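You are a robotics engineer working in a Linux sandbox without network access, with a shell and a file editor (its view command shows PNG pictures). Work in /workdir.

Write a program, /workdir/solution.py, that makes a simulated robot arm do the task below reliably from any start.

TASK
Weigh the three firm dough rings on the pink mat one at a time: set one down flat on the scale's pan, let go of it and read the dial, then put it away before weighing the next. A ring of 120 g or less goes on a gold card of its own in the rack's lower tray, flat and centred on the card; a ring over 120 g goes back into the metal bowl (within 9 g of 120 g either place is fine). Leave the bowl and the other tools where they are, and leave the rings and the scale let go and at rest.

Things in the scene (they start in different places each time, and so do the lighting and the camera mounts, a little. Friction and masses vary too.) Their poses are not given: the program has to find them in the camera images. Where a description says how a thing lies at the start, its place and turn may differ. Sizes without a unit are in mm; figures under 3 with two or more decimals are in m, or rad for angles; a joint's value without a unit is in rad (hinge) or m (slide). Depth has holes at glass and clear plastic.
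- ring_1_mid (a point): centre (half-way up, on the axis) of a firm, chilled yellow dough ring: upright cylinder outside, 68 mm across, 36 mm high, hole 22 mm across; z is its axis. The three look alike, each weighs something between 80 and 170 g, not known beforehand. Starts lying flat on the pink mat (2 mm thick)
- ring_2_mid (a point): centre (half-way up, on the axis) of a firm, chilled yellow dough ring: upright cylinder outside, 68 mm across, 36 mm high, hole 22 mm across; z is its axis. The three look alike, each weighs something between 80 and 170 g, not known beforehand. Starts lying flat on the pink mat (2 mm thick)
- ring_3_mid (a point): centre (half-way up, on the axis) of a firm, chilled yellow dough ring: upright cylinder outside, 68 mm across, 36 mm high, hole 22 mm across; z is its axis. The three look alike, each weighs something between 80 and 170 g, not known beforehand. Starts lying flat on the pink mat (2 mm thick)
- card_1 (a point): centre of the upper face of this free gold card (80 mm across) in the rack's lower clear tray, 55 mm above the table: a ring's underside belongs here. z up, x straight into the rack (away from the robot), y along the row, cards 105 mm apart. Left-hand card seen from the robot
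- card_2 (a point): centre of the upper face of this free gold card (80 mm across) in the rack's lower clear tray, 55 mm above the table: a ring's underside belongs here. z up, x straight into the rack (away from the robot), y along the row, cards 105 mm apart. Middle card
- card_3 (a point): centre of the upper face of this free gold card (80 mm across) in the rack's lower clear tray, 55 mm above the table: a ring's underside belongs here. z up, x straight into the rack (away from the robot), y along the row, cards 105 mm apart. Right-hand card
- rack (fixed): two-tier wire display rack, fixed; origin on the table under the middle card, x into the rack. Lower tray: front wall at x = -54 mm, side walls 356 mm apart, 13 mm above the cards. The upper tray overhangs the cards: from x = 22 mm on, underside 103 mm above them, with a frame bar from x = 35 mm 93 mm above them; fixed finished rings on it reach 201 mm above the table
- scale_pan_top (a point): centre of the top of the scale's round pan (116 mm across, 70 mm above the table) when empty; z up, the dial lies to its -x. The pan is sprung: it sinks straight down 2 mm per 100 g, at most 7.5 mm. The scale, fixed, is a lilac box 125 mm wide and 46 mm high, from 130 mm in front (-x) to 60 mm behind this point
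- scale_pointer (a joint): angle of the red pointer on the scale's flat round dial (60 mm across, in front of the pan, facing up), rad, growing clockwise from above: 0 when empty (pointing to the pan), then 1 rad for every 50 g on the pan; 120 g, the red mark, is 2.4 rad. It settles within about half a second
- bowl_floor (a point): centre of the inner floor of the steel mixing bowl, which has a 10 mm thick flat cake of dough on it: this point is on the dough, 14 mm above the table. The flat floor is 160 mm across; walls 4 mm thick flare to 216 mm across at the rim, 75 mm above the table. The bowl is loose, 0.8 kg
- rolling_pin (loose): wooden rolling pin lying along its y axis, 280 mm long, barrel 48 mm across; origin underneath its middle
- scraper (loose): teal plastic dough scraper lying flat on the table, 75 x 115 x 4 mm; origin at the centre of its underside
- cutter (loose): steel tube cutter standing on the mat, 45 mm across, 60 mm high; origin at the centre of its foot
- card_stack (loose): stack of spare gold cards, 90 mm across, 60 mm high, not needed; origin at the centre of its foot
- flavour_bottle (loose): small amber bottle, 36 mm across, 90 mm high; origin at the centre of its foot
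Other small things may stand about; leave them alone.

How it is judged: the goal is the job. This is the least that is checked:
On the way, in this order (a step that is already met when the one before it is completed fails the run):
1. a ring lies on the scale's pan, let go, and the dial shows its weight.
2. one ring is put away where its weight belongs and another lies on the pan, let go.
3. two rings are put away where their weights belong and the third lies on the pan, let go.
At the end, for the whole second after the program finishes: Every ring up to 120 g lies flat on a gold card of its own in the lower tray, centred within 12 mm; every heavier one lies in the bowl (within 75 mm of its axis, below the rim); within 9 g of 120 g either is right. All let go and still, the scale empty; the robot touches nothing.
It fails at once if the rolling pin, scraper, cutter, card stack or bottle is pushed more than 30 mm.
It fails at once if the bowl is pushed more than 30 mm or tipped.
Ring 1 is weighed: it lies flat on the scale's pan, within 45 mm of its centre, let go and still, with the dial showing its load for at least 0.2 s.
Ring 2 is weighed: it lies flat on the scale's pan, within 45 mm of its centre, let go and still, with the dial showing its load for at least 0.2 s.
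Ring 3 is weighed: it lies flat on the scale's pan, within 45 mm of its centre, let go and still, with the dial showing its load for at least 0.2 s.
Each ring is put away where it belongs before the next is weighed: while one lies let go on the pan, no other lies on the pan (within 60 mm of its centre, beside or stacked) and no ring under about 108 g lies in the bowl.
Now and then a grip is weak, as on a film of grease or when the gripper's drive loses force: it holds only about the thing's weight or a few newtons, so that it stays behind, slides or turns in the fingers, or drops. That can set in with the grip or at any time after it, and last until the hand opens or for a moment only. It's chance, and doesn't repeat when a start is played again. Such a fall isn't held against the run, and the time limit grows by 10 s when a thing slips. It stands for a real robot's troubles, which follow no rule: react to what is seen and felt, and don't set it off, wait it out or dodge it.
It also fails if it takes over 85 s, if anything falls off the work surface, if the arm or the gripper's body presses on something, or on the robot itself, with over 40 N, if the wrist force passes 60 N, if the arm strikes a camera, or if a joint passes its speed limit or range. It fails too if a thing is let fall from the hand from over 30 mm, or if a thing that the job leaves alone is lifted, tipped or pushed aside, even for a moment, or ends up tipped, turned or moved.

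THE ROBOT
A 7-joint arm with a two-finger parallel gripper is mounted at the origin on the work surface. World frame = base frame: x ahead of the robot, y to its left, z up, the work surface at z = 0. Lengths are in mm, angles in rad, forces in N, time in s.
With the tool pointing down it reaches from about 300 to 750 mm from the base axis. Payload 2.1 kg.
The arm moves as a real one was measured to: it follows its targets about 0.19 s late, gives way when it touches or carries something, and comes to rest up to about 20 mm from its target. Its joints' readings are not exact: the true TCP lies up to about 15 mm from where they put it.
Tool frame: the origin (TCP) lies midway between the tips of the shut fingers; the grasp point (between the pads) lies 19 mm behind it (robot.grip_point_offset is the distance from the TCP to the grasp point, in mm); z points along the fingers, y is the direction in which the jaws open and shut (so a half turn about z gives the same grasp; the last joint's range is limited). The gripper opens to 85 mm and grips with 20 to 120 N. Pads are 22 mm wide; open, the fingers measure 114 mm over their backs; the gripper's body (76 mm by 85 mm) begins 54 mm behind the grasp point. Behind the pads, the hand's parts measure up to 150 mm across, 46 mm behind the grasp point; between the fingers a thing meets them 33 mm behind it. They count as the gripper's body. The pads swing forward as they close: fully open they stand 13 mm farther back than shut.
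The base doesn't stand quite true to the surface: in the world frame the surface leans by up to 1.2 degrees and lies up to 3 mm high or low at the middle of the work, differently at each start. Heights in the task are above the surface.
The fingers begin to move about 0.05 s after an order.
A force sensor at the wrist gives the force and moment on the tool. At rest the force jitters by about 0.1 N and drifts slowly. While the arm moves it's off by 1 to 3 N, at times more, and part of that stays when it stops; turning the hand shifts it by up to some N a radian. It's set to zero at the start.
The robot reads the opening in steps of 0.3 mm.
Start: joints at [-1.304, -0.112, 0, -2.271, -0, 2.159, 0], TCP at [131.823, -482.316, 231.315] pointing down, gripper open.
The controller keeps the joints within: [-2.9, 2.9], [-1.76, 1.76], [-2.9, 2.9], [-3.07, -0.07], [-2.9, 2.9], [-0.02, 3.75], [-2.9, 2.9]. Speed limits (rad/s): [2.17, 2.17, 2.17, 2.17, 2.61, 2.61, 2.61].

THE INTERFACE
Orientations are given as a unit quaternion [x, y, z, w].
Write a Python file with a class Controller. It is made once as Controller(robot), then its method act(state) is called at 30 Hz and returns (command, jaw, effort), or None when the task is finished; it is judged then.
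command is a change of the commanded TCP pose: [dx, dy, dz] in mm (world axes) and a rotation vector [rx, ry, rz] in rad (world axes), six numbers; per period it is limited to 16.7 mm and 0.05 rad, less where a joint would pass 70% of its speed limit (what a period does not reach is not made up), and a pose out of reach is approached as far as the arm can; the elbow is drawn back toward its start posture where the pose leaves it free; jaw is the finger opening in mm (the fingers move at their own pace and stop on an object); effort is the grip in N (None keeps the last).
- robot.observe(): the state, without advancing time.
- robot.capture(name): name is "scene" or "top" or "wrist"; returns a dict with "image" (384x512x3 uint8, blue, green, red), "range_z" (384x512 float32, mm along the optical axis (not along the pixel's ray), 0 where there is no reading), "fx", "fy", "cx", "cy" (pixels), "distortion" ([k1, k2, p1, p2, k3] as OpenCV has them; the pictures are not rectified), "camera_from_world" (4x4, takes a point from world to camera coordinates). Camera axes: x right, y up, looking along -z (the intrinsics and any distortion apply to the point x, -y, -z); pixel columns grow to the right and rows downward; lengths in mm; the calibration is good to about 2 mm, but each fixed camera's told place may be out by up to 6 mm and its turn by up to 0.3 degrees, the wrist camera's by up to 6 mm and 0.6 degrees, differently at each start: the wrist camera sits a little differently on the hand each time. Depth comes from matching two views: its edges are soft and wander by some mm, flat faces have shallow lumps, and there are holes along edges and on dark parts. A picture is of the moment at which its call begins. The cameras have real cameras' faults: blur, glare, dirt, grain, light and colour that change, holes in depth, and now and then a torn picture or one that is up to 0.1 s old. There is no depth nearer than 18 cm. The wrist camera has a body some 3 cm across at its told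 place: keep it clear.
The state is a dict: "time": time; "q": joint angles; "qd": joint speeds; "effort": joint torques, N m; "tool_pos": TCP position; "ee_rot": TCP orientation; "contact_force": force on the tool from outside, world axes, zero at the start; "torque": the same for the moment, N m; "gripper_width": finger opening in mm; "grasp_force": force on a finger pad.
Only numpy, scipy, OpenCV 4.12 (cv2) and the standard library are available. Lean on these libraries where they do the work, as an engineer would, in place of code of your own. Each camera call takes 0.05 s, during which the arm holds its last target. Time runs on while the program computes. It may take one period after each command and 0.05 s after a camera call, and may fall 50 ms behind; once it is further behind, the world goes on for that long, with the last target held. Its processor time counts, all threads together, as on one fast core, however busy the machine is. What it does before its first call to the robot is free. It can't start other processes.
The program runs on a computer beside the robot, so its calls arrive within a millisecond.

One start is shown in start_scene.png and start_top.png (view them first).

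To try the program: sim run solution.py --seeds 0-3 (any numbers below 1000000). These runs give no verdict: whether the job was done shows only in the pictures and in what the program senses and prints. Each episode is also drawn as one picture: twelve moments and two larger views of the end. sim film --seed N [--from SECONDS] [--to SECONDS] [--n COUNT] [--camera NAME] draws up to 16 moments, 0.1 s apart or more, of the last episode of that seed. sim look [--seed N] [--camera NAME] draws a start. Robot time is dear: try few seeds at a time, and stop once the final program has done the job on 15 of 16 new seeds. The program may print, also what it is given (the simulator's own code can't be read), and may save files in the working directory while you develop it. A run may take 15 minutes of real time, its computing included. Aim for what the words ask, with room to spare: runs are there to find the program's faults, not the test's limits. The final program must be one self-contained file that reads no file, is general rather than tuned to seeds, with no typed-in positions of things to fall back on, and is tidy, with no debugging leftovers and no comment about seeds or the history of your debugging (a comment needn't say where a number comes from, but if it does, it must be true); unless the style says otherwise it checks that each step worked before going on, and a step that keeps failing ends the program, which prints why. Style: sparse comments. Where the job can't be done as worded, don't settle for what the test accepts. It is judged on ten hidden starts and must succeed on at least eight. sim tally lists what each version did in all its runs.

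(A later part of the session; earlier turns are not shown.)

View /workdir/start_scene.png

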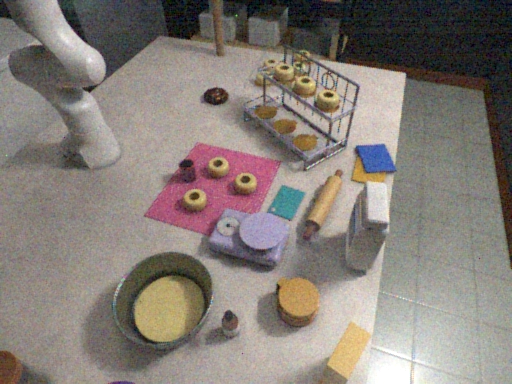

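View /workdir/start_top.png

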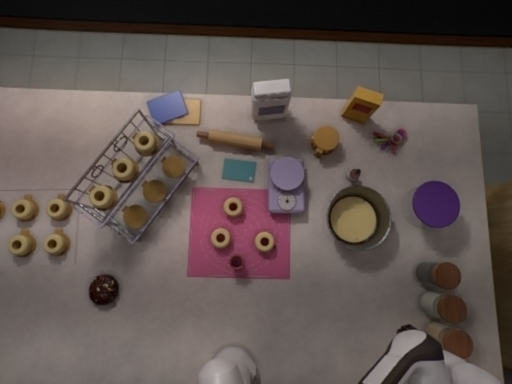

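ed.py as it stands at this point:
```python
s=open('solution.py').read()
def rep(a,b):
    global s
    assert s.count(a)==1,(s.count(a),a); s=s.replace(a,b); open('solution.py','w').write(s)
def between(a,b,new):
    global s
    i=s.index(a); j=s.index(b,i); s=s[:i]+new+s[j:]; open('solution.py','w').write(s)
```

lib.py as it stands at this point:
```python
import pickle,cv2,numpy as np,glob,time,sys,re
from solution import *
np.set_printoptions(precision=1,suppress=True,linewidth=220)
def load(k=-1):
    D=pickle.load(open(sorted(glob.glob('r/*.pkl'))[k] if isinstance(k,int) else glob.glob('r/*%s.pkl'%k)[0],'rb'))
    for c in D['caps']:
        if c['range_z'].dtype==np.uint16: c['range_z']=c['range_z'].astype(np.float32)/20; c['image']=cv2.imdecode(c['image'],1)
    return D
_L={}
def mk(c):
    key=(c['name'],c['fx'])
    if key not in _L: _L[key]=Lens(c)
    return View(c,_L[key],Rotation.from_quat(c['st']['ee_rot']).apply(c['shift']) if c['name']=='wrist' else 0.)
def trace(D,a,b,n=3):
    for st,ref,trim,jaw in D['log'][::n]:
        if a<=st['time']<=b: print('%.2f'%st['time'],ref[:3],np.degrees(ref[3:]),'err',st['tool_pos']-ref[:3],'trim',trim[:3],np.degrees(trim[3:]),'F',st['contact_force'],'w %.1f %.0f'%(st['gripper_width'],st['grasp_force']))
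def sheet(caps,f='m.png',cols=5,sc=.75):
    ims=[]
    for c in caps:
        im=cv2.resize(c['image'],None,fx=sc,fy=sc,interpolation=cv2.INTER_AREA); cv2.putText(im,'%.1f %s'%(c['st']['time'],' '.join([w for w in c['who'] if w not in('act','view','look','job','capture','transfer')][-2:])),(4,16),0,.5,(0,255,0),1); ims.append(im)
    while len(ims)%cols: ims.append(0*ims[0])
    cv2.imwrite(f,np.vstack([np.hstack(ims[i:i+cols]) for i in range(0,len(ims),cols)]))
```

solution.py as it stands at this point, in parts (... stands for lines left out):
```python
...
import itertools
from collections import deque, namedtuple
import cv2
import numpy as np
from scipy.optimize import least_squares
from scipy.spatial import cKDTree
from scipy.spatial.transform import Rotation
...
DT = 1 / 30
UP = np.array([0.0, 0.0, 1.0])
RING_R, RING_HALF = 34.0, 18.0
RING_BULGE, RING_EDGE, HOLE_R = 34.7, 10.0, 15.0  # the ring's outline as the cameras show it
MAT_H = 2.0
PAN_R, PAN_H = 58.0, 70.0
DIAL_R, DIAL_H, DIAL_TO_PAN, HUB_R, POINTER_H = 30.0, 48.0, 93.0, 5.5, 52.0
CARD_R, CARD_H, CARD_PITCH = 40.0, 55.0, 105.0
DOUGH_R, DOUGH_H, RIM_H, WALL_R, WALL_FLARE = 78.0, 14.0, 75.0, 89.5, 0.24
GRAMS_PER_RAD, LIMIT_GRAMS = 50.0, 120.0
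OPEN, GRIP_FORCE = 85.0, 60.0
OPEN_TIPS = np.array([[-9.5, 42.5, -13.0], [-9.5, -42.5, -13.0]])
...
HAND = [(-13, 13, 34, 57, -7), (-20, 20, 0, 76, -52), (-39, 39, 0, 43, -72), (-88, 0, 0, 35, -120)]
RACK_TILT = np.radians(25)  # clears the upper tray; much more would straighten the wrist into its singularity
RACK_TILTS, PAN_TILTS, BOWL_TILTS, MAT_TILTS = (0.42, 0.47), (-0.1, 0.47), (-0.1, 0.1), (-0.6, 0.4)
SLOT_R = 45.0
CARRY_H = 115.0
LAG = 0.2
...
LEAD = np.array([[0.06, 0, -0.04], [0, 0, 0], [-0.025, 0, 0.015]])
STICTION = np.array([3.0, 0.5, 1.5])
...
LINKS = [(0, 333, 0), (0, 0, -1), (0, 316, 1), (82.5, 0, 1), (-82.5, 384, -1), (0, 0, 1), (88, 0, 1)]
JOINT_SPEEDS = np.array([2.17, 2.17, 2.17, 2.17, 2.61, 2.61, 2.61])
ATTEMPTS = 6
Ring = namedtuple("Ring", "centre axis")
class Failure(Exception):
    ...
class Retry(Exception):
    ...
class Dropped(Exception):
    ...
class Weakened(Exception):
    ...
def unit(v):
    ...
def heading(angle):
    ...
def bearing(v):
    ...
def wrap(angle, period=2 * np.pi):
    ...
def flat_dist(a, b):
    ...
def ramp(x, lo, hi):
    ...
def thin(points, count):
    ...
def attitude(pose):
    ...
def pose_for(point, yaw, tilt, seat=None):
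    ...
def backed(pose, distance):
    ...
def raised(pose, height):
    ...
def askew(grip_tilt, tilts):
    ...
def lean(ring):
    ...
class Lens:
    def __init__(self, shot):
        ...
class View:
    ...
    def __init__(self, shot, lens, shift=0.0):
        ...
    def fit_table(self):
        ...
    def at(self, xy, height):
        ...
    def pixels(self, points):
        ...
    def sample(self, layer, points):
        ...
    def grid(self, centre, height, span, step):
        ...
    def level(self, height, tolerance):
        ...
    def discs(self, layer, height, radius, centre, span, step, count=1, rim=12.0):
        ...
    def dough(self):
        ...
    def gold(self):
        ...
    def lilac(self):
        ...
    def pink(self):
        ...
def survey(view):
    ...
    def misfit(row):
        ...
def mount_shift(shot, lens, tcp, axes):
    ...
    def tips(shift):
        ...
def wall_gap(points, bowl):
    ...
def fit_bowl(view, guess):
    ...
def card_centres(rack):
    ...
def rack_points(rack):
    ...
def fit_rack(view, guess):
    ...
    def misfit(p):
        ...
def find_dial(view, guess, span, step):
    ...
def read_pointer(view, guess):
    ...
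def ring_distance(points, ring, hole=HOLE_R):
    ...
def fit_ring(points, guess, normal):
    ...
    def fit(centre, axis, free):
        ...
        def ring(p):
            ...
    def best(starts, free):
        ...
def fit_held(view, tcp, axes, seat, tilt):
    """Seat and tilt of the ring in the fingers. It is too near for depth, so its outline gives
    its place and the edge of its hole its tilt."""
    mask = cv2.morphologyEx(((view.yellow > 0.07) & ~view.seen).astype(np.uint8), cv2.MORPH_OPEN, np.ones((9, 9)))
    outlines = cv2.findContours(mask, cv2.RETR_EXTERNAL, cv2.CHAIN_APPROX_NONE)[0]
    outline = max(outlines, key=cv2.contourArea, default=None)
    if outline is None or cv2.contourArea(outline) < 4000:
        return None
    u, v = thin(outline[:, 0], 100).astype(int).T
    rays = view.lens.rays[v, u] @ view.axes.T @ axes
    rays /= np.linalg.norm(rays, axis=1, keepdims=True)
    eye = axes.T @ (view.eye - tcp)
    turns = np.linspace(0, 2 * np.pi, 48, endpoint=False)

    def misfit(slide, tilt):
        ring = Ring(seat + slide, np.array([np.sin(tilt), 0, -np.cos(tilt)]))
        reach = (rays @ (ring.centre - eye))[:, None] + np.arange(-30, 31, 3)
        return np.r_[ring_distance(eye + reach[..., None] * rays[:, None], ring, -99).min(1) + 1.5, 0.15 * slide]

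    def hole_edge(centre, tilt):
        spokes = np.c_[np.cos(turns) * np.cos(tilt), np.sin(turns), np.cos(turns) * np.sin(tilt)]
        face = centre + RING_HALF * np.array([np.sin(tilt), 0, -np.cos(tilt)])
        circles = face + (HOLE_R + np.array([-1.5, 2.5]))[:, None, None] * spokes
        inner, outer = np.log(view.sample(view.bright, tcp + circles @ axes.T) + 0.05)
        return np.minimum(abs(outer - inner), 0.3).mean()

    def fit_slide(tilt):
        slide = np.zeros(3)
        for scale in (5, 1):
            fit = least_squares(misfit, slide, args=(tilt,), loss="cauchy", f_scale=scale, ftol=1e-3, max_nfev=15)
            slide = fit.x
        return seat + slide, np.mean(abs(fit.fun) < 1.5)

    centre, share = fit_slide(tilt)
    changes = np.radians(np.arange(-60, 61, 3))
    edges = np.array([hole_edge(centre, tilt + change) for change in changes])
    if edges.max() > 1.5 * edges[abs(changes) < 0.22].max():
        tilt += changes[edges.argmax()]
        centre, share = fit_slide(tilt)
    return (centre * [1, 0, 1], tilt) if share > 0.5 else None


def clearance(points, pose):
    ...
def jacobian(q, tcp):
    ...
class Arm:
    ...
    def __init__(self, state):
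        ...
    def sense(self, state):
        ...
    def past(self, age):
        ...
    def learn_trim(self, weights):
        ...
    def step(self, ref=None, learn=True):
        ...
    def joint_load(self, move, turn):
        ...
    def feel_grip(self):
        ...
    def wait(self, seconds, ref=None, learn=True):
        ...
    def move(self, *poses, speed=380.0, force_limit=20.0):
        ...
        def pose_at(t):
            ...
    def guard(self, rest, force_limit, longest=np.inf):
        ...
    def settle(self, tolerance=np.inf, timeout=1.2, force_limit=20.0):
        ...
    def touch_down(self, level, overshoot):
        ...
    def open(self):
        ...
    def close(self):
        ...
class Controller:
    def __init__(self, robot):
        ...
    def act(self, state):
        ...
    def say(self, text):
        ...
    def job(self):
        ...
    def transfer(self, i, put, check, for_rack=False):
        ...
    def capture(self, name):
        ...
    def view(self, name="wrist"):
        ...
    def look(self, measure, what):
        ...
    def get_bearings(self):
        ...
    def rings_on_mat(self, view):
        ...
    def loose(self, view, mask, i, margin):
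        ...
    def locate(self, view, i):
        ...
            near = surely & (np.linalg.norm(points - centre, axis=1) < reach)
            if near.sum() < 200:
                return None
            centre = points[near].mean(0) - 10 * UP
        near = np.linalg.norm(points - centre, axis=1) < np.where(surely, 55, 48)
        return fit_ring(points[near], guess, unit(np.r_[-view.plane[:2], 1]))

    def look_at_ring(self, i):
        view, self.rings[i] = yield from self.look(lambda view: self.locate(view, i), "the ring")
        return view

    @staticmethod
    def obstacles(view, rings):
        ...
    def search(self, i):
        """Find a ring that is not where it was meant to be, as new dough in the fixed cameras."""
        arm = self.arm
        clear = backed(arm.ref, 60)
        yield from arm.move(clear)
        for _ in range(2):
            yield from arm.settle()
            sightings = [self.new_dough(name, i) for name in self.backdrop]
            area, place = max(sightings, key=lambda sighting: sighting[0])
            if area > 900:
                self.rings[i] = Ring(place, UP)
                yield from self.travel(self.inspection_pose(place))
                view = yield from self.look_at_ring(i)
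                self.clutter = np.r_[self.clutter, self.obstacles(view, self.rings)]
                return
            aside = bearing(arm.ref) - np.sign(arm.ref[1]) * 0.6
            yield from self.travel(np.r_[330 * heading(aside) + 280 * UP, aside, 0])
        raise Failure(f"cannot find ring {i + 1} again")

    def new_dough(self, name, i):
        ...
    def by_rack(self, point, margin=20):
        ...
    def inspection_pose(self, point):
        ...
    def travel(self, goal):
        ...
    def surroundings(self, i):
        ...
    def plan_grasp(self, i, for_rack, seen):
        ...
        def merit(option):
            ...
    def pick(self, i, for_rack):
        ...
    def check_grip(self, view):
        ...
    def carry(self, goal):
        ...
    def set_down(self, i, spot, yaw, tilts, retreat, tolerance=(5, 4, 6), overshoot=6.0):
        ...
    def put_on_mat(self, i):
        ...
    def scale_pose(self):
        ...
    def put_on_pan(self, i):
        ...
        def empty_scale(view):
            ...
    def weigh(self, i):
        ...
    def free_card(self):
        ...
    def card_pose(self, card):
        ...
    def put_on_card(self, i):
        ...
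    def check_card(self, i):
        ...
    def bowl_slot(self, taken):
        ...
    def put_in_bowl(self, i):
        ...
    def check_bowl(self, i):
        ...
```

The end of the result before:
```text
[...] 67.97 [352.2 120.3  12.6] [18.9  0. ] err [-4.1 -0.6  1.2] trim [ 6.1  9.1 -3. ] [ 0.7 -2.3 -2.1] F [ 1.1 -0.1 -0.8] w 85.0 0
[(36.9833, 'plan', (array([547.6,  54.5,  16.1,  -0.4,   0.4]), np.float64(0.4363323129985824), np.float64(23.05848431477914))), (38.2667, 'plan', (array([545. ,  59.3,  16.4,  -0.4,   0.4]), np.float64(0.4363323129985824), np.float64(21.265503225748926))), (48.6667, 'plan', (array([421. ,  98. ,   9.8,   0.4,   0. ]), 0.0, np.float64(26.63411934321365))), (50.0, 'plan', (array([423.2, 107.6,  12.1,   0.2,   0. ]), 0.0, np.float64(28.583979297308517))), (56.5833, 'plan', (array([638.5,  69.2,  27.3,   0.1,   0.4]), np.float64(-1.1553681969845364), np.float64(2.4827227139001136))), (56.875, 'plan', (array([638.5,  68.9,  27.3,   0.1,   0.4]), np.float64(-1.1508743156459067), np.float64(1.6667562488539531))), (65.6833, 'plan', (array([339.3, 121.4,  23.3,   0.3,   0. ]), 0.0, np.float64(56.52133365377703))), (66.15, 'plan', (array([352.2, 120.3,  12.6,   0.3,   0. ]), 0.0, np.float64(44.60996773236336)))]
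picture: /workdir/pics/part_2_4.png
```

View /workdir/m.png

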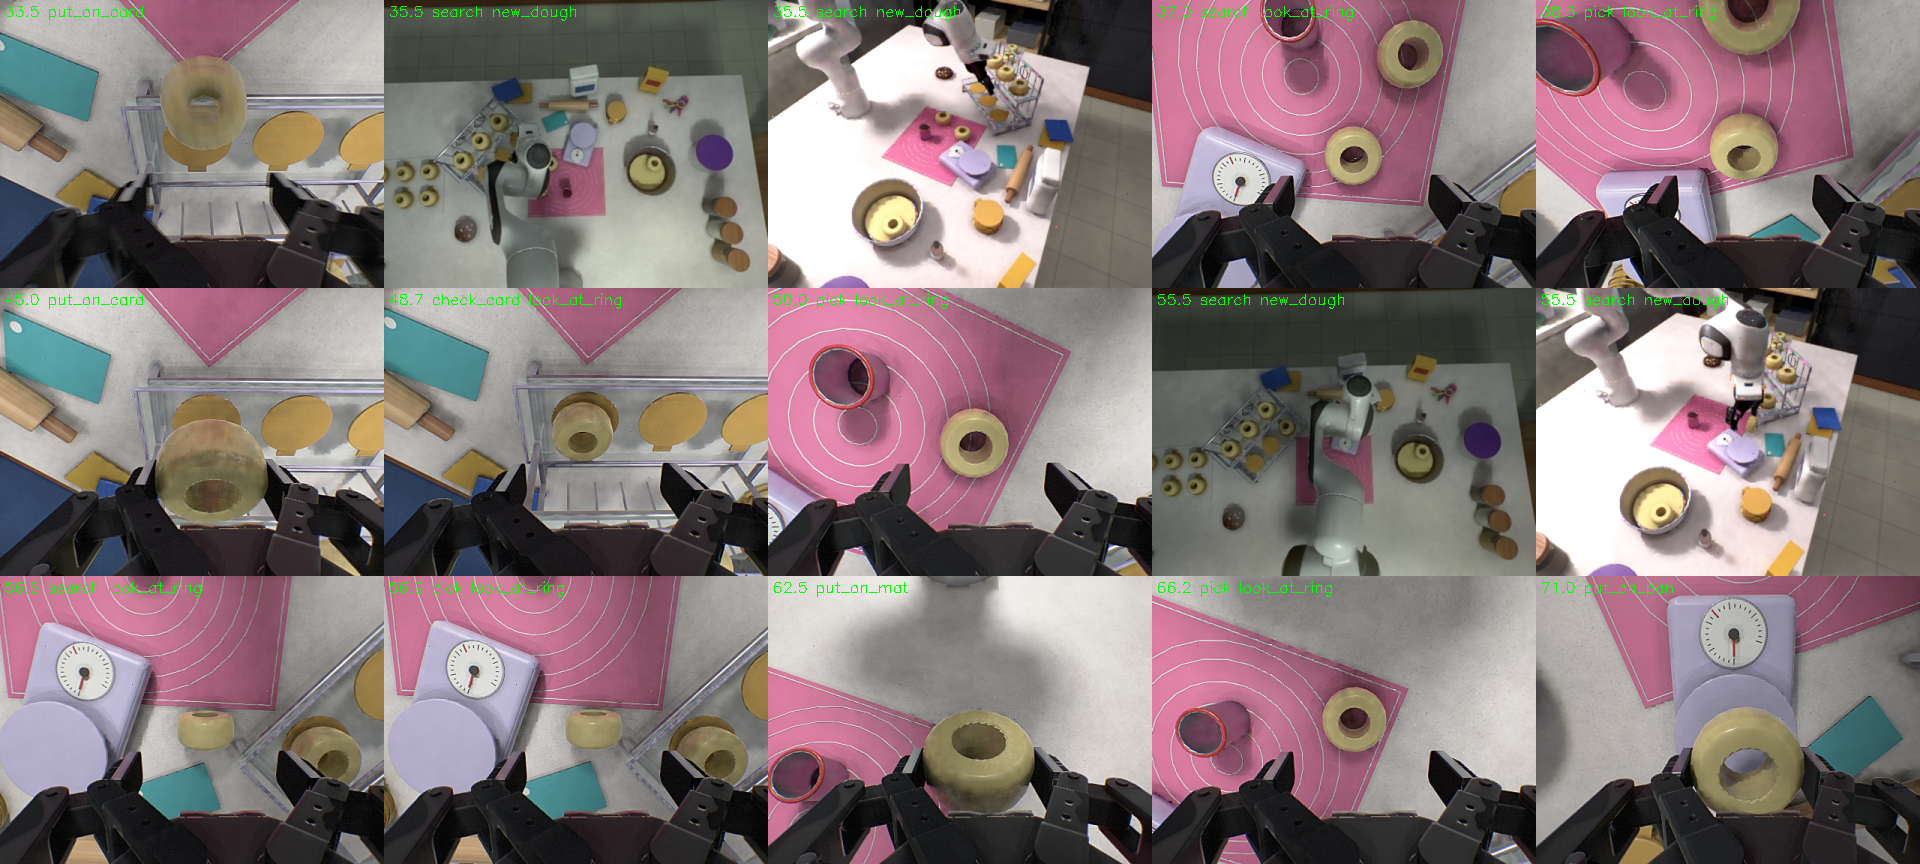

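```bash
cd /workdir; python3 - <<'E'
from ed import *
rep("if share > 0.5 else None\n\n\ndef clearance","if share > 0.5 and np.linalg.norm(centre - seat) < 35 else None\n\n\ndef clearance")
E
python3 - <<'E'
from lib import *
for k in ('8006','9838','9839','9843','24729','24730','24731','24733','32163'):
    D=load(k); out=[]
    for c in D['caps']:
        if 'weigh' in c['who'] and 'look_at_ring' in c['who']:
            v=mk(c); hub,a=read_pointer(v,c['places']['dial']); zero=bearing(c['places']['pan']-c['places']['dial']); d=find_dial(v,hub,6,.5)[1]
            T=np.radians(np.arange(0,360,.5)); sp=d+UP*1+np.arange(23.,27.5,.5)[:,None,None]*np.c_[np.cos(T),np.sin(T),0*T]; r=v.sample(v.red,sp).mean(0)
            out.append((round(50*((zero-a)%6.283)),round(float(50*((zero-T[r.argmax()])%6.283)),1)))
    print(k,out)
E
cat solution.py
```

```text
8006 [(110, 122.2), (156, 121.8), (130, 121.7)]
9838 [(165, 122.4), (154, 122.4), (125, 121.8)]
9839 [(148, 122.9), (131, 123.0), (117, 122.7)]
9843 [(131, 120.8), (116, 120.7), (157, 122.0)]
24729 [(123, 118.7), (115, 118.3), (100, 118.5)]
24730 [(146, 118.0), (90, 119.7), (139, 120.0)]
24731 [(131, 121.1), (116, 121.9), (156, 121.5)]
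24733 [(159, 118.9), (153, 119.5), (156, 118.9)]
32163 [(147, 120.7), (93, 119.9), (139, 119.1)]
"""Weigh three dough rings on the scale and sort them onto the rack's cards or into the bowl."""
import itertools
from collections import deque, namedtuple

import cv2
import numpy as np
from scipy.optimize import least_squares
from scipy.spatial import cKDTree
from scipy.spatial.transform import Rotation

cv2.setNumThreads(1)

DT = 1 / 30
UP = np.array([0.0, 0.0, 1.0])

RING_R, RING_HALF = 34.0, 18.0
RING_BULGE, RING_EDGE, HOLE_R = 34.7, 10.0, 15.0  # the ring's outline as the cameras show it
MAT_H = 2.0
PAN_R, PAN_H = 58.0, 70.0
DIAL_R, DIAL_H, DIAL_TO_PAN, HUB_R, POINTER_H = 30.0, 48.0, 93.0, 5.5, 52.0
CARD_R, CARD_H, CARD_PITCH = 40.0, 55.0, 105.0
DOUGH_R, DOUGH_H, RIM_H, WALL_R, WALL_FLARE = 78.0, 14.0, 75.0, 89.5, 0.24
GRAMS_PER_RAD, LIMIT_GRAMS = 50.0, 120.0

OPEN, GRIP_FORCE = 85.0, 60.0
OPEN_TIPS = np.array([[-9.5, 42.5, -13.0], [-9.5, -42.5, -13.0]])
# The open hand as boxes in the tool frame: x range, |y| range, z of the front face.
HAND = [(-13, 13, 34, 57, -7), (-20, 20, 0, 76, -52), (-39, 39, 0, 43, -72), (-88, 0, 0, 35, -120)]
RACK_TILT = np.radians(25)  # clears the upper tray; much more would straighten the wrist into its singularity
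RACK_TILTS, PAN_TILTS, BOWL_TILTS, MAT_TILTS = (0.42, 0.47), (-0.1, 0.47), (-0.1, 0.1), (-0.6, 0.4)
SLOT_R = 45.0
CARRY_H = 115.0
LAG = 0.2
# The arm lags more along its reach than across it; this lead (s) evens that out. Axes: out, across, up.
LEAD = np.array([[0.06, 0, -0.04], [0, 0, 0], [-0.025, 0, 0.015]])
STICTION = np.array([3.0, 0.5, 1.5])
# The arm's links as modified Denavit-Hartenberg (a, d, alpha in quarter turns).
LINKS = [(0, 333, 0), (0, 0, -1), (0, 316, 1), (82.5, 0, 1), (-82.5, 384, -1), (0, 0, 1), (88, 0, 1)]
JOINT_SPEEDS = np.array([2.17, 2.17, 2.17, 2.17, 2.61, 2.61, 2.61])
ATTEMPTS = 6

Ring = namedtuple("Ring", "centre axis")


class Failure(Exception):
    """The job cannot go on."""


class Retry(Exception):
    """A step went wrong and may be tried again."""


class Dropped(Exception):
    """The ring left the fingers."""


class Weakened(Exception):
    """The grip gave way just as the ring was lifted."""


def unit(v):
    return v / np.linalg.norm(v)


def heading(angle):
    return np.array([np.cos(angle), np.sin(angle), 0.0])


def bearing(v):
    return np.arctan2(v[1], v[0])


def wrap(angle, period=2 * np.pi):
    return (angle + period / 2) % period - period / 2


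def flat_dist(a, b):
    return np.linalg.norm(a[..., :2] - b[..., :2], axis=-1)


def ramp(x, lo, hi):
    return np.clip((x - lo) / (hi - lo), 0, 1).astype(np.float32)


def thin(points, count):
    return points[::max(1, len(points) // count)].astype(float)


def attitude(pose):
    """Tool axes of a pose (x, y, z, yaw, tilt); a positive tilt points the fingers toward the yaw."""
    ahead, c, s = heading(pose[3]), np.cos(pose[4]), np.sin(pose[4])
    return np.column_stack([c * ahead + s * UP, [ahead[1], -ahead[0], 0], s * ahead - c * UP])


def pose_for(point, yaw, tilt, seat=None):
    """The pose that brings the seat, a held ring's centre in the tool frame, to a point."""
    if seat is None:
        seat = [0, 0, -17 + 6 * min(abs(tilt), 0.6)]
    pose = np.r_[point, yaw, tilt]
    pose[:3] -= attitude(pose) @ seat
    return pose


def backed(pose, distance):
    return pose - np.r_[distance * attitude(pose)[:, 2], 0, 0]


def raised(pose, height):
    return pose + [0, 0, height, 0, 0]


def askew(grip_tilt, tilts):
    """How far from flat a held ring stays when the hand may only tilt within a range."""
    return grip_tilt - np.clip(grip_tilt, *tilts)


def lean(ring):
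    return np.arccos(min(1.0, abs(ring.axis[2])))


# ---------------------------------------------------------------- perception

class Lens:
    def __init__(self, shot):
        self.K = np.array([[shot["fx"], 0, shot["cx"]], [0, shot["fy"], shot["cy"]], [0, 0, 1]])
        self.dist = np.asarray(shot["distortion"], float)
        size = shot["range_z"].shape[::-1]
        grid = np.dstack(np.meshgrid(*map(np.arange, size))).astype(np.float32)
        xy = cv2.undistortPoints(grid.reshape(-1, 1, 2), self.K, self.dist).reshape(grid.shape)
        self.rays = np.dstack([xy, np.ones(grid.shape[:2], np.float32)])
        self.distort = cv2.initUndistortRectifyMap(self.K, self.dist, None, self.K, size, cv2.CV_32FC1)


class View:
    """One picture as world points, heights above the table and colour scores."""

    def __init__(self, shot, lens, shift=0.0):
        self.lens, self.image, self.depth = lens, shot["image"], shot["range_z"]
        pose = np.linalg.inv(shot["camera_from_world"])
        self.axes, self.eye = pose[:3, :3] * [1, -1, -1], pose[:3, 3] + shift
        self.seen = self.depth > 0
        self.points = cv2.transform(lens.rays * self.depth[..., None], np.c_[self.axes, self.eye])
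        self.plane, white = self.fit_table()
        self.height = cv2.transform(self.points, np.array([[*-self.plane[:2], 1, -self.plane[2]]]))
        b, g, r = cv2.split(cv2.blur(self.image, (3, 3)).astype(np.float32) / white.astype(np.float32))
        self.bright = cv2.max(cv2.max(r, g), b) + 0.1
        self.yellow = (cv2.min(r, g) - b) / self.bright
        self.red = (r - g) / self.bright
        self.blue = (b - g) / self.bright

    def fit_table(self):
        """The table's plane z = (x, y, 1) . plane, and its colour, which serves as white."""
        keep = self.seen[::6, ::6]
        points, colour = self.points[::6, ::6][keep].astype(float), self.image[::6, ::6][keep] + 8.0
        pink = colour[:, 2] > 1.4 * colour[:, 1]
        grey = colour.max(1) < 1.4 * colour.min(1)
        z = points[:, 2] - MAT_H * pink
        near = (abs(z) < 35) & (grey | pink)
        if near.sum() < 30:
            raise Retry("the table is not in view")
        design = np.c_[points[:, :2], np.ones(len(z))]
        plane = np.array([0, 0, np.median(z[near])])
        for tolerance in (15, 8, 4, 3):
            on = near & (abs(z - design @ plane) < tolerance)
            plane = np.linalg.lstsq(np.r_[design[on], 300 * np.eye(3)[:2]], np.r_[z[on], 0, 0], rcond=None)[0]
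        white = np.median(colour[on & grey], axis=0) if (on & grey).sum() > 20 else np.full(3, colour.mean())
        return plane, np.maximum(white - 8, 10)

    def at(self, xy, height):
        xy = np.asarray(xy)[..., :2]
        return np.concatenate([xy, (xy @ self.plane[:2] + self.plane[2] + height)[..., None]], axis=-1)

    def pixels(self, points):
        local = (points - self.eye) @ self.axes
        ideal = local[..., :2] / np.maximum(local[..., 2:], 1) * self.lens.K[[0, 1], [0, 1]] + self.lens.K[:2, 2]
        ideal = ideal.reshape(-1, points.shape[-2], 2).astype(np.float32)
        return np.dstack([cv2.remap(m, ideal, None, cv2.INTER_LINEAR, borderValue=-1e4) for m in self.lens.distort])

    def sample(self, layer, points):
        return cv2.remap(np.asarray(layer, np.float32), self.pixels(points), None, cv2.INTER_LINEAR)

    def grid(self, centre, height, span, step):
        offsets = np.arange(-span, span + step, step)
        return self.at(np.dstack(np.meshgrid(centre[0] + offsets, centre[1] + offsets)), height)

    def level(self, height, tolerance):
        """Score of lying at this height; holes in the depth get the benefit of some doubt."""
        return np.where(self.seen, ramp(abs(self.height - height), 1.5 * tolerance, tolerance), np.float32(0.6))

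    def discs(self, layer, height, radius, centre, span, step, count=1, rim=12.0):
        """The best matches (score, centre) of a level disc of known size in a score layer."""
        n = int((radius + rim) / step)
        grid = self.grid(centre, height, span + n * step, step)
        rho = step * np.hypot(*np.mgrid[-n:n + 1, -n:n + 1])
        inside, outside = rho <= radius, (rho > radius) & (rho <= radius + rim)
        kernel = (inside / inside.sum() - outside / outside.sum()).astype(np.float32)
        score = cv2.matchTemplate(self.sample(layer, grid), kernel, cv2.TM_CCORR)
        found = []
        for _ in range(count):
            _, best, _, (u, v) = cv2.minMaxLoc(score)
            found.append((best, grid[v + n, u + n]))
            cv2.circle(score, (u, v), int(1.6 * radius / step), -1, -1)
        return found

    def dough(self):
        return ramp(self.yellow, 0.06, 0.16) * ramp(self.red, 0.3, 0.2)

    def gold(self):
        return ramp(self.yellow, 0.06, 0.16) * ramp(self.red, 0.04, 0.12)

    def lilac(self):
        return ramp(self.blue, 0.04, 0.11) * ramp(self.red, 0.3, 0.2)

    def pink(self):
        return ramp(self.red, 0.2, 0.3) * ramp(self.blue, -0.02, 0.05) * ramp(self.red - self.blue, 0, 0.1)


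def survey(view):
    """Rough places of the mat, pan, dial, bowl and cards; what is not clearly seen is left out."""
    table = dict(centre=(400, 0), span=600, step=4.0)
    found = {"pan": view.discs(view.lilac() * view.level(PAN_H, 10), PAN_H, PAN_R, **table)[0]}
    dial = find_dial(view, found["pan"][1], 110, 3.0)
    if abs(flat_dist(dial[1], found["pan"][1]) - DIAL_TO_PAN) < 18:
        found["dial"] = dial
    places = {name: place for name, (score, place) in found.items() if score > 0.25}

    grid = view.grid(height=MAT_H, **table)
    pink = (view.sample(view.pink() * view.level(MAT_H, 12), grid) > 0.4).astype(np.uint8)
    patches = cv2.findContours(pink, cv2.RETR_EXTERNAL, cv2.CHAIN_APPROX_SIMPLE)[0]
    if patches:
        (u, v), sides, _ = cv2.minAreaRect(max(patches, key=cv2.contourArea))
        if min(sides) * table["step"] > 240:
            places["mat"] = grid[round(v), round(u)]

    _, dough = view.discs(view.dough() * view.level(DOUGH_H, 8), DOUGH_H, DOUGH_R, rim=40, **table)[0]
    bowl = fit_bowl(view, dough)
    if bowl is not None:
        places["bowl"] = bowl

    def misfit(row):
        a, b, c = (place for _, place in row)
        return abs(flat_dist(a, c) - 2 * CARD_PITCH) + 2 * flat_dist((a + c) / 2, b) - 30 * min(s for s, _ in row)

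    cards = view.discs(view.gold() * view.level(CARD_H, 10), CARD_H, CARD_R, count=7, **table)
    row = min(itertools.permutations(cards, 3), key=misfit)
    if misfit(row) < 8:
        middle = np.mean([place for _, place in row], axis=0)
        inward = bearing(row[0][1] - row[2][1]) + np.pi / 2
        places["rack"] = np.r_[middle, bearing(middle) + wrap(inward - bearing(middle), np.pi)]
    return places


def mount_shift(shot, lens, tcp, axes):
    """Correction of the wrist camera's place (tool frame), from where it sees the open fingertips."""
    pose = axes.T @ (np.linalg.inv(shot["camera_from_world"])[:3] - np.c_[np.zeros((3, 3)), tcp])

    def tips(shift):
        local = (OPEN_TIPS - pose[:, 3] - shift) @ (pose[:, :3] * [1, -1, -1])
        return cv2.projectPoints(local, np.zeros(3), np.zeros(3), lens.K, lens.dist)[0][:, 0]

    down, right = np.gradient(np.log(cv2.GaussianBlur(shot["image"].mean(2, dtype=np.float32), (0, 0), 0.8) + 15))
    top_edge = cv2.blur(np.clip(-down, -0.3, 0.3), (11, 1))
    side_edge = cv2.blur(np.clip(right, -0.3, 0.3), (1, 17))
    corners = []
    for (u, v), inward in zip(tips(0).round().astype(int), (1, -1)):
        score = np.roll(top_edge, 7 * inward, 1) + np.roll(inward * side_edge, -11, 0)
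        du, dv = cv2.minMaxLoc(score[v - 25:v + 26, u - 25:u + 26])[3]
        corners.append((u + du - 25, v + dv - 25))
    fit = least_squares(lambda shift: np.r_[(tips(shift) - corners).ravel(), 0.2 * shift], np.zeros(3))
    return fit.x if fit.cost < 6 else None


def wall_gap(points, bowl):
    """How far points lie inside the bowl's wall."""
    return WALL_R + WALL_FLARE * (points[..., 2] - bowl[2]) - flat_dist(points, bowl)


def fit_bowl(view, guess):
    guess = view.at(guess, DOUGH_H)
    points = view.points[view.seen & (view.height > 25) & (view.height < RIM_H - 6)]
    points = thin(points[abs(wall_gap(points, guess)) < 30], 500)
    if len(points) < 60:
        return None
    xy = guess[:2]
    for scale in (8, 2):
        fit = least_squares(lambda c: wall_gap(points, view.at(c, DOUGH_H)), xy, loss="cauchy", f_scale=scale)
        xy = fit.x
    return view.at(xy, DOUGH_H) if np.mean(abs(fit.fun) < 5) > 0.45 else None


def card_centres(rack):
    """Left to right; a rack is the middle card's centre and the bearing into the rack."""
    return rack[:3] + np.outer([CARD_PITCH, 0, -CARD_PITCH], heading(rack[3] + np.pi / 2))


def rack_points(rack):
    """The rack's clear parts, which the depth does not show."""
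    boxes = [((-58, -54), (-180, 180), (-50, 13)), ((22, 150), (-180, 180), (103, 146)),
             ((35, 40), (-180, 180), (93, 98)), ((-54, 60), (-182, -178), (-50, 13)), ((-54, 60), (178, 182), (-50, 13))]
    local = np.concatenate([np.stack(np.meshgrid(*(np.linspace(a, b, 2 + (b - a) // 14) for a, b in box)), -1)
                            .reshape(-1, 3) for box in boxes])
    return rack[:3] + Rotation.from_rotvec(rack[3] * UP).apply(local)


def fit_rack(view, guess):
    """Fit the row of three cards to the outlines of whatever parts of them are in view."""
    card = (view.gold() > 0.5) & view.seen & (abs(view.height - CARD_H) < 9)
    near = flat_dist(view.points[card], guess) < CARD_PITCH + CARD_R + 25
    if near.sum() < 400:
        return None
    height = np.median(view.height[card][near])
    grid = view.grid(guess, height, 180, 1.0)
    mask = cv2.morphologyEx((view.sample(card, grid) > 0.5).astype(np.uint8), cv2.MORPH_CLOSE, np.ones((3, 3)))
    outlines = np.concatenate(cv2.findContours(mask, cv2.RETR_EXTERNAL, cv2.CHAIN_APPROX_NONE)[0])[:, 0]
    edge = thin(grid[outlines[:, 1], outlines[:, 0]], 400)

    def misfit(p):
        centres = card_centres(np.r_[p[:2], 0, guess[3] + p[2] / CARD_PITCH])
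        return np.r_[flat_dist(edge[:, None], centres).min(1) - CARD_R - p[3], 3 * p[3]]

    covered = cv2.filter2D(mask.astype(np.float32), -1, cv2.getStructuringElement(cv2.MORPH_ELLIPSE, (81, 81)) / 1.0)
    shifts = (card_centres(guess) - guess[:3])[:, :2].round().astype(int)
    du, dv = cv2.minMaxLoc(sum(covered[150 + v:211 + v, 150 + u:211 + u] for u, v in shifts))[3]
    p = np.r_[guess[:2] + [du - 30, dv - 30], 0, 0]
    for scale in (2.5, 0.8):
        fit = least_squares(misfit, p, loss="cauchy", f_scale=scale, xtol=1e-5)
        p = fit.x
    if np.mean(abs(fit.fun) < 1.5) < 0.3:
        return None
    return np.r_[view.at(p[:2], height), guess[3] + p[2] / CARD_PITCH]


def find_dial(view, guess, span, step):
    return view.discs((1 - view.lilac()) * view.level(DIAL_H, 10), DIAL_H, DIAL_R, guess, span, step, rim=9)[0]


def read_pointer(view, guess):
    """The dial's centre and the bearing of its pointer."""
< truncated lines 348-774 >
...       clear = backed(arm.ref, 60)
        yield from arm.move(clear)
        for _ in range(2):
            yield from arm.settle()
            sightings = [self.new_dough(name, i) for name in self.backdrop]
            area, place = max(sightings, key=lambda sighting: sighting[0])
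            if area > 900:
                self.rings[i] = Ring(place, UP)
                yield from self.travel(self.inspection_pose(place))
                view = yield from self.look_at_ring(i)
                self.clutter = np.r_[self.clutter, self.obstacles(view, self.rings)]
                return
            aside = bearing(arm.ref) - np.sign(arm.ref[1]) * 0.6
            yield from self.travel(np.r_[330 * heading(aside) + 280 * UP, aside, 0])
        raise Failure(f"cannot find ring {i + 1} again")

    def new_dough(self, name, i):
        """Area and place of the largest patch of dough that was not there at the start."""
        view, before = self.view(name), self.backdrop[name]
        fixed = (before.yellow > 0.06) & ~(before.seen & (flat_dist(before.points, self.places["mat"]) < 190))
        fixed = cv2.dilate(fixed.astype(np.uint8), np.ones((5, 5))) > 0
        nearer = view.depth < cv2.erode(np.where(before.seen, before.depth, np.float32(1e5)), np.ones((3, 3))) - 15
        mask = self.loose(view, view.dough() > 0.5, i, 14.0) & (~fixed | (nearer & before.seen))
        count, labels = cv2.connectedComponents(cv2.dilate(mask.astype(np.uint8), np.ones((3, 3))))
        if count < 2:
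            return 0.0, None
        areas = np.bincount(labels[mask], (view.depth[mask] / view.lens.K[0, 0]) ** 2)
        return areas.max(), view.points[mask & (labels == areas.argmax())].mean(0) - 12 * UP

    # Moving rings

    def by_rack(self, point, margin=20):
        rack = self.places["rack"]
        x, y = (point[:3] - rack[:3]) @ np.c_[heading(rack[3]), heading(rack[3] + np.pi / 2)]
        return x > -55 - margin and abs(y) < 200 + margin

    def inspection_pose(self, point):
        if self.by_rack(point):
            return backed(pose_for(point, self.places["rack"][3], RACK_TILT), 130)
        return backed(pose_for(point, bearing(point), 0), 140)

    def travel(self, goal):
        """Go to a pose, rising above everything on the table first."""
        here = self.arm.ref
        safe = self.places["mat"][2] + CARRY_H - 10
        if here[2] < safe - 15 and flat_dist(here[:3], goal[:3]) > 40:
            yield from self.arm.move(backed(here, (safe - here[2]) / np.cos(here[4])), goal)
        else:
            yield from self.arm.move(goal)

    def surroundings(self, i):
        """Points of everything known to stand about, but for one ring."""
        circle = RING_R * np.array([heading(angle) for angle in np.radians(np.arange(0, 360, 15))])
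        others = [ring.centre + circle + z * UP for k, ring in enumerate(self.rings) if k != i for z in (0, 16)]
        return np.concatenate([self.clutter, rack_points(self.places["rack"]), *others])

    def plan_grasp(self, i, for_rack, seen):
        """The grasp pose with the most room, and the hand's tilt at which it holds the ring flat."""
        ring = self.rings[i]
        points = np.concatenate([self.surroundings(i), seen])
        points = points[(flat_dist(points, ring.centre) < 150) & (points[:, 2] > ring.centre[2] - 6)]
        points = points[ring_distance(points, ring) > 7]
        points = points[np.unique((points // 5).astype(int) @ [1, 1000, 1000000], return_index=True)[1]]

        natural = self.places["rack"][3] if self.by_rack(ring.centre) else bearing(ring.centre)
        axis = ring.axis * np.copysign(1, ring.axis[2])
        if lean(ring) < 0.15:
            options = [(natural + turn, t, t) for turn in np.radians(np.arange(-90, 91, 10)) for t in (0.0, RACK_TILT)]
        else:
            yaw = natural + wrap(bearing(axis) - natural, np.pi)
            slope = np.arctan2(-axis @ heading(yaw), axis[2])
            options = [(yaw, t, wrap(t - slope, np.pi)) for t in np.linspace(-0.7, RACK_TILT, 14)]

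        def merit(option):
            yaw, hand_tilt, grip_tilt = option
            pose = pose_for(ring.centre, yaw, hand_tilt)
            room = np.interp(clearance(points, pose), [0, 4, 12, 22], [-60, 0, 12, 15])
            turning = 2 * abs(yaw - natural) + 1.5 * abs(yaw - self.arm.ref[3]) + 2 * abs(hand_tilt)
            unfit = 25 * abs(askew(grip_tilt, RACK_TILTS if for_rack else BOWL_TILTS))
            overreach = max(0, np.hypot(*backed(pose, 280)[:2]) - 730)
            return room - turning - unfit - overreach

        yaw, hand_tilt, grip_tilt = max(options, key=merit)
        pose = pose_for(ring.centre, yaw, hand_tilt)
        return pose, grip_tilt, clearance(points, pose)

    def pick(self, i, for_rack):
        arm = self.arm
        pose, grip_tilt, room = self.plan_grasp(i, for_rack, self.clutter[:0])
        hover = backed(pose, 100) if room > 4 else self.inspection_pose(self.rings[i].centre)
        if np.linalg.norm(hover[:3] - arm.ref[:3]) > 70 or abs(hover[3] - arm.ref[3]) > 0.5:
            yield from self.travel(hover)
        view = yield from self.look_at_ring(i)
        pose, grip_tilt, room = self.plan_grasp(i, for_rack, self.obstacles(view, self.rings))
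        if room < 1:
            raise Failure(f"no room for the fingers around ring {i + 1}")
        if abs(pose[3] - arm.ref[3]) > 0.5:
            yield from self.travel(backed(pose, 100))
            yield from self.look_at_ring(i)
            pose = pose_for(self.rings[i].centre, *pose[3:])
        yield from arm.move(backed(pose, 42))
        yield from arm.settle((5, 2.5, 12))
        yield from arm.move(pose, speed=120, force_limit=9)
        yield from arm.settle((3.5, 3, 3), timeout=0.7, force_limit=7)
        yield from arm.close()
        self.seat = arm.axes.T @ (self.rings[i].centre - arm.pos) * [1, 0, 1]
        self.grip_tilt = grip_tilt

    def check_grip(self, view):
        """Take note if the ring has slid or turned in the fingers."""
        held = fit_held(view, self.arm.pos, self.arm.axes, self.seat, self.grip_tilt)
        if held is None:
            return
        slide, turn = np.linalg.norm(held[0] - self.seat), held[1] - self.grip_tilt
        if slide > 6.5 or abs(turn) > 0.25:
            self.say(f"the ring has slid {slide:.0f} mm and turned {np.degrees(turn):.0f} deg in the fingers")
            self.seat, self.grip_tilt = held

    def carry(self, goal):
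        """Lift the held ring and take it to a pose, gripping anew if the grip gives way at lift-off."""
        arm, start = self.arm, self.arm.ref
        path = [goal]
        if arm.lift_off is not None or flat_dist(start, goal) > 40:
            table = self.places["mat"][2]
            if self.by_rack(start, 60) and start[2] < table + CARD_H - 10:
                clear = raised(start, 8) - np.r_[25 * heading(self.places["rack"][3]), 0, 0]
                path = [clear, backed(clear, CARRY_H), goal]
            elif self.by_rack(start):
                path = [backed(raised(start, 12), 90), goal]
            else:
                path = [backed(start, max(table + CARRY_H - start[2], 40) / np.cos(start[4])), goal]
        for _ in range(ATTEMPTS):
            try:
                yield from arm.move(*path)
                return
            except Weakened:
                self.say("the grip is weak; gripping anew")
                yield from arm.wait(0.6, start, learn=False)
                yield from arm.open()
                yield from arm.close()
        raise Failure("the gripper keeps losing its force")

    def set_down(self, i, spot, yaw, tilts, retreat, tolerance=(5, 4, 6), overshoot=6.0):
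        """Lower the held ring onto a spot, let go and back away to look."""
        arm = self.arm
        slant = askew(self.grip_tilt, tilts)
        # A slanting ring lands on its edge and topples forward or back about it.
        edge = Rotation.from_rotvec(slant * heading(yaw + np.pi / 2)).apply(
            np.copysign(RING_R, slant) * heading(yaw) - RING_HALF * UP)
        centre = spot + np.copysign(RING_R, slant) * heading(yaw) - edge
        pose = pose_for(centre, yaw, self.grip_tilt - slant, self.seat)
        above = raised(pose, 18)
        yield from arm.move(backed(above, 15), above, speed=250, force_limit=10)
        yield from arm.settle(tolerance, timeout=1.0, force_limit=10)
        yield from arm.touch_down(pose[2], overshoot)
        self.rings[i] = Ring(arm.pos + arm.axes @ self.seat, UP)
        yield from arm.open()
        yield from arm.move(backed(arm.ref, 50), retreat)

    def put_on_mat(self, i):
        """Lay the held ring on the emptiest part of the mat."""
        mat = self.places["mat"]
        spots = mat + [(x, y, 0) for x in range(-90, 91, 15) for y in range(-135, 136, 15)]
        spot = spots[cKDTree(self.surroundings(i)[:, :2]).query(spots[:, :2])[0].argmax()]
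        yaw, tilt = bearing(spot), np.clip(self.grip_tilt, *MAT_TILTS)
        yield from self.carry(raised(pose_for(spot, yaw, tilt), CARRY_H + 25))
        view, _ = yield from self.look(lambda view: True, "the mat")
        self.check_grip(view)
        yield from self.set_down(i, view.at(spot, MAT_H), yaw, MAT_TILTS, self.inspection_pose(spot))

    def scale_pose(self):
        """From here the wrist camera sees both the dial and a ring on the pan."""
        pan, dial = self.places["pan"], self.places["dial"]
        yaw = bearing(pan - dial)
        return pose_for(pan - 25 * heading(yaw) + 105 * UP, yaw, 0)

    def put_on_pan(self, i):
        pan, dial, tilt = self.places["pan"], self.places["dial"], np.clip(self.grip_tilt, *PAN_TILTS)
        yaw = bearing(pan - dial)
        yield from self.carry(backed(pose_for(pan - 10 * heading(yaw) + RING_HALF * UP, yaw, tilt), 58 + 110 * abs(tilt)))

        def empty_scale(view):
            reading = read_pointer(view, dial)
            return reading if reading and abs(wrap(reading[1] - yaw)) < 0.3 else None

        view, (dial, yaw) = yield from self.look(empty_scale, "an empty scale's dial")
        pan = view.at(dial + DIAL_TO_PAN * heading(yaw), PAN_H)
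        self.places.update(pan=pan, dial=dial)
        self.check_grip(view)
        yield from self.set_down(i, pan, yaw, PAN_TILTS, self.scale_pose(), overshoot=3.0)

    def weigh(self, i):
        """The weight of a ring lying well on the pan, from two readings that agree."""
        if flat_dist(self.rings[i].centre, self.places["pan"]) > 45:
            return None
        if np.linalg.norm(self.arm.ref - self.scale_pose()) > 1:
            yield from self.travel(self.scale_pose())
        view = yield from self.look_at_ring(i)
        ring, zero = self.rings[i], bearing(self.places["pan"] - self.places["dial"])
        last = read_pointer(view, self.places["dial"])
        for _ in range(6):
            yield from self.arm.wait(0.1)
            view, reading = yield from self.look(lambda view: read_pointer(view, self.places["dial"]), "the dial")
            offset = ring.centre - view.at(reading[0] + DIAL_TO_PAN * heading(zero), PAN_H + RING_HALF)
            if np.hypot(*offset[:2]) > 22 or abs(offset[2]) > 10 or lean(ring) > 0.1:
                return None
            grams = GRAMS_PER_RAD * ((zero - reading[1]) % (2 * np.pi))
            if last and abs(wrap(reading[1] - last[1])) < 0.05 and 60 < grams < 190:
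                return grams
            last = reading
        raise Retry("the dial gives no steady reading")

    def free_card(self):
        return max(set(range(3)) - set(self.on_card.values()))

    def card_pose(self, card):
        rack = self.places["rack"]
        return backed(pose_for(card_centres(rack)[card] + RING_HALF * UP, rack[3], RACK_TILT), 120)

    def put_on_card(self, i):
        card = self.free_card()
        yield from self.carry(self.card_pose(card))
        view, rack = yield from self.look(lambda view: fit_rack(view, self.places["rack"]), "the cards")
        self.places["rack"] = rack
        self.check_grip(view)
        if abs(askew(self.grip_tilt, RACK_TILTS)) > 0.25:
            raise Retry("it is held too crookedly for the rack")
        yield from self.set_down(i, card_centres(rack)[card], rack[3], RACK_TILTS, self.card_pose(card), (2, 2, 4))

    def check_card(self, i):
        card = self.free_card()
        if flat_dist(self.rings[i].centre, card_centres(self.places["rack"])[card]) > 30:
            return False
        view = yield from self.look_at_ring(i)
        rack = fit_rack(view, self.places["rack"])
        spot = card_centres(self.places["rack"] if rack is None else rack)[card]
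        offset = self.rings[i].centre - RING_HALF * UP - spot
        if np.hypot(*offset[:2]) > 8 or abs(offset[2]) > 6 or lean(self.rings[i]) > 0.1:
            return False
        self.on_card[i] = card
        self.say(f"ring {i + 1} lies on card {card + 1}, {np.hypot(*offset[:2]):.1f} mm off its centre")
        return True

    def bowl_slot(self, taken):
        """A place by the bowl's wall, next to the rings there but clear of them, and its gap to them."""
        bowl = self.places["bowl"]
        turns = np.radians(np.arange(-180, 180, 5))
        spots = bowl + SLOT_R * np.array([heading(bearing(bowl) + turn) for turn in turns])
        gaps = np.min([flat_dist(spots, centre) - 2 * RING_R for centre in taken] or [10 + 0 * turns], axis=0)
        best = np.argmax(np.minimum(gaps - 10, 0.3 * (10 - gaps)) - 0.3 * abs(turns))
        return spots[best], gaps[best]

    def put_in_bowl(self, i):
        bowl = self.places["bowl"]
        angle = bearing(self.bowl_slot([self.rings[k].centre for k in self.in_bowl])[0] - bowl)
        yaw = bearing(bowl) + wrap(angle - bearing(bowl), np.pi)
        hover = raised(pose_for(bowl + SLOT_R * heading(angle) + RING_HALF * UP, yaw, 0), CARRY_H - DOUGH_H)
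        yield from self.carry(hover)
        view, bowl = yield from self.look(lambda view: fit_bowl(view, self.places["bowl"]), "the bowl")
        self.places["bowl"] = bowl
        self.check_grip(view)
        yield from self.set_down(i, bowl + SLOT_R * heading(angle), yaw, BOWL_TILTS, hover, (3, 3, 6))

    def check_bowl(self, i):
        """True if the ring lies low in the bowl and leaves room for those still to be weighed."""
        bowl = self.places["bowl"]
        if flat_dist(self.rings[i].centre, bowl) > WALL_R:
            return False
        yield from self.look_at_ring(i)
        centre = self.rings[i].centre
        if flat_dist(centre, bowl) > 66 or centre[2] - bowl[2] > 40:
            return False
        taken = [self.rings[k].centre for k in self.in_bowl | {i}]
        for _ in self.waiting:
            spot, gap = self.bowl_slot(taken)
            if gap < 0:
                return False
            taken.append(spot)
        self.in_bowl.add(i)
        self.say(f"ring {i + 1} lies in the bowl, {flat_dist(centre, bowl):.0f} mm off its axis")
        return True
```

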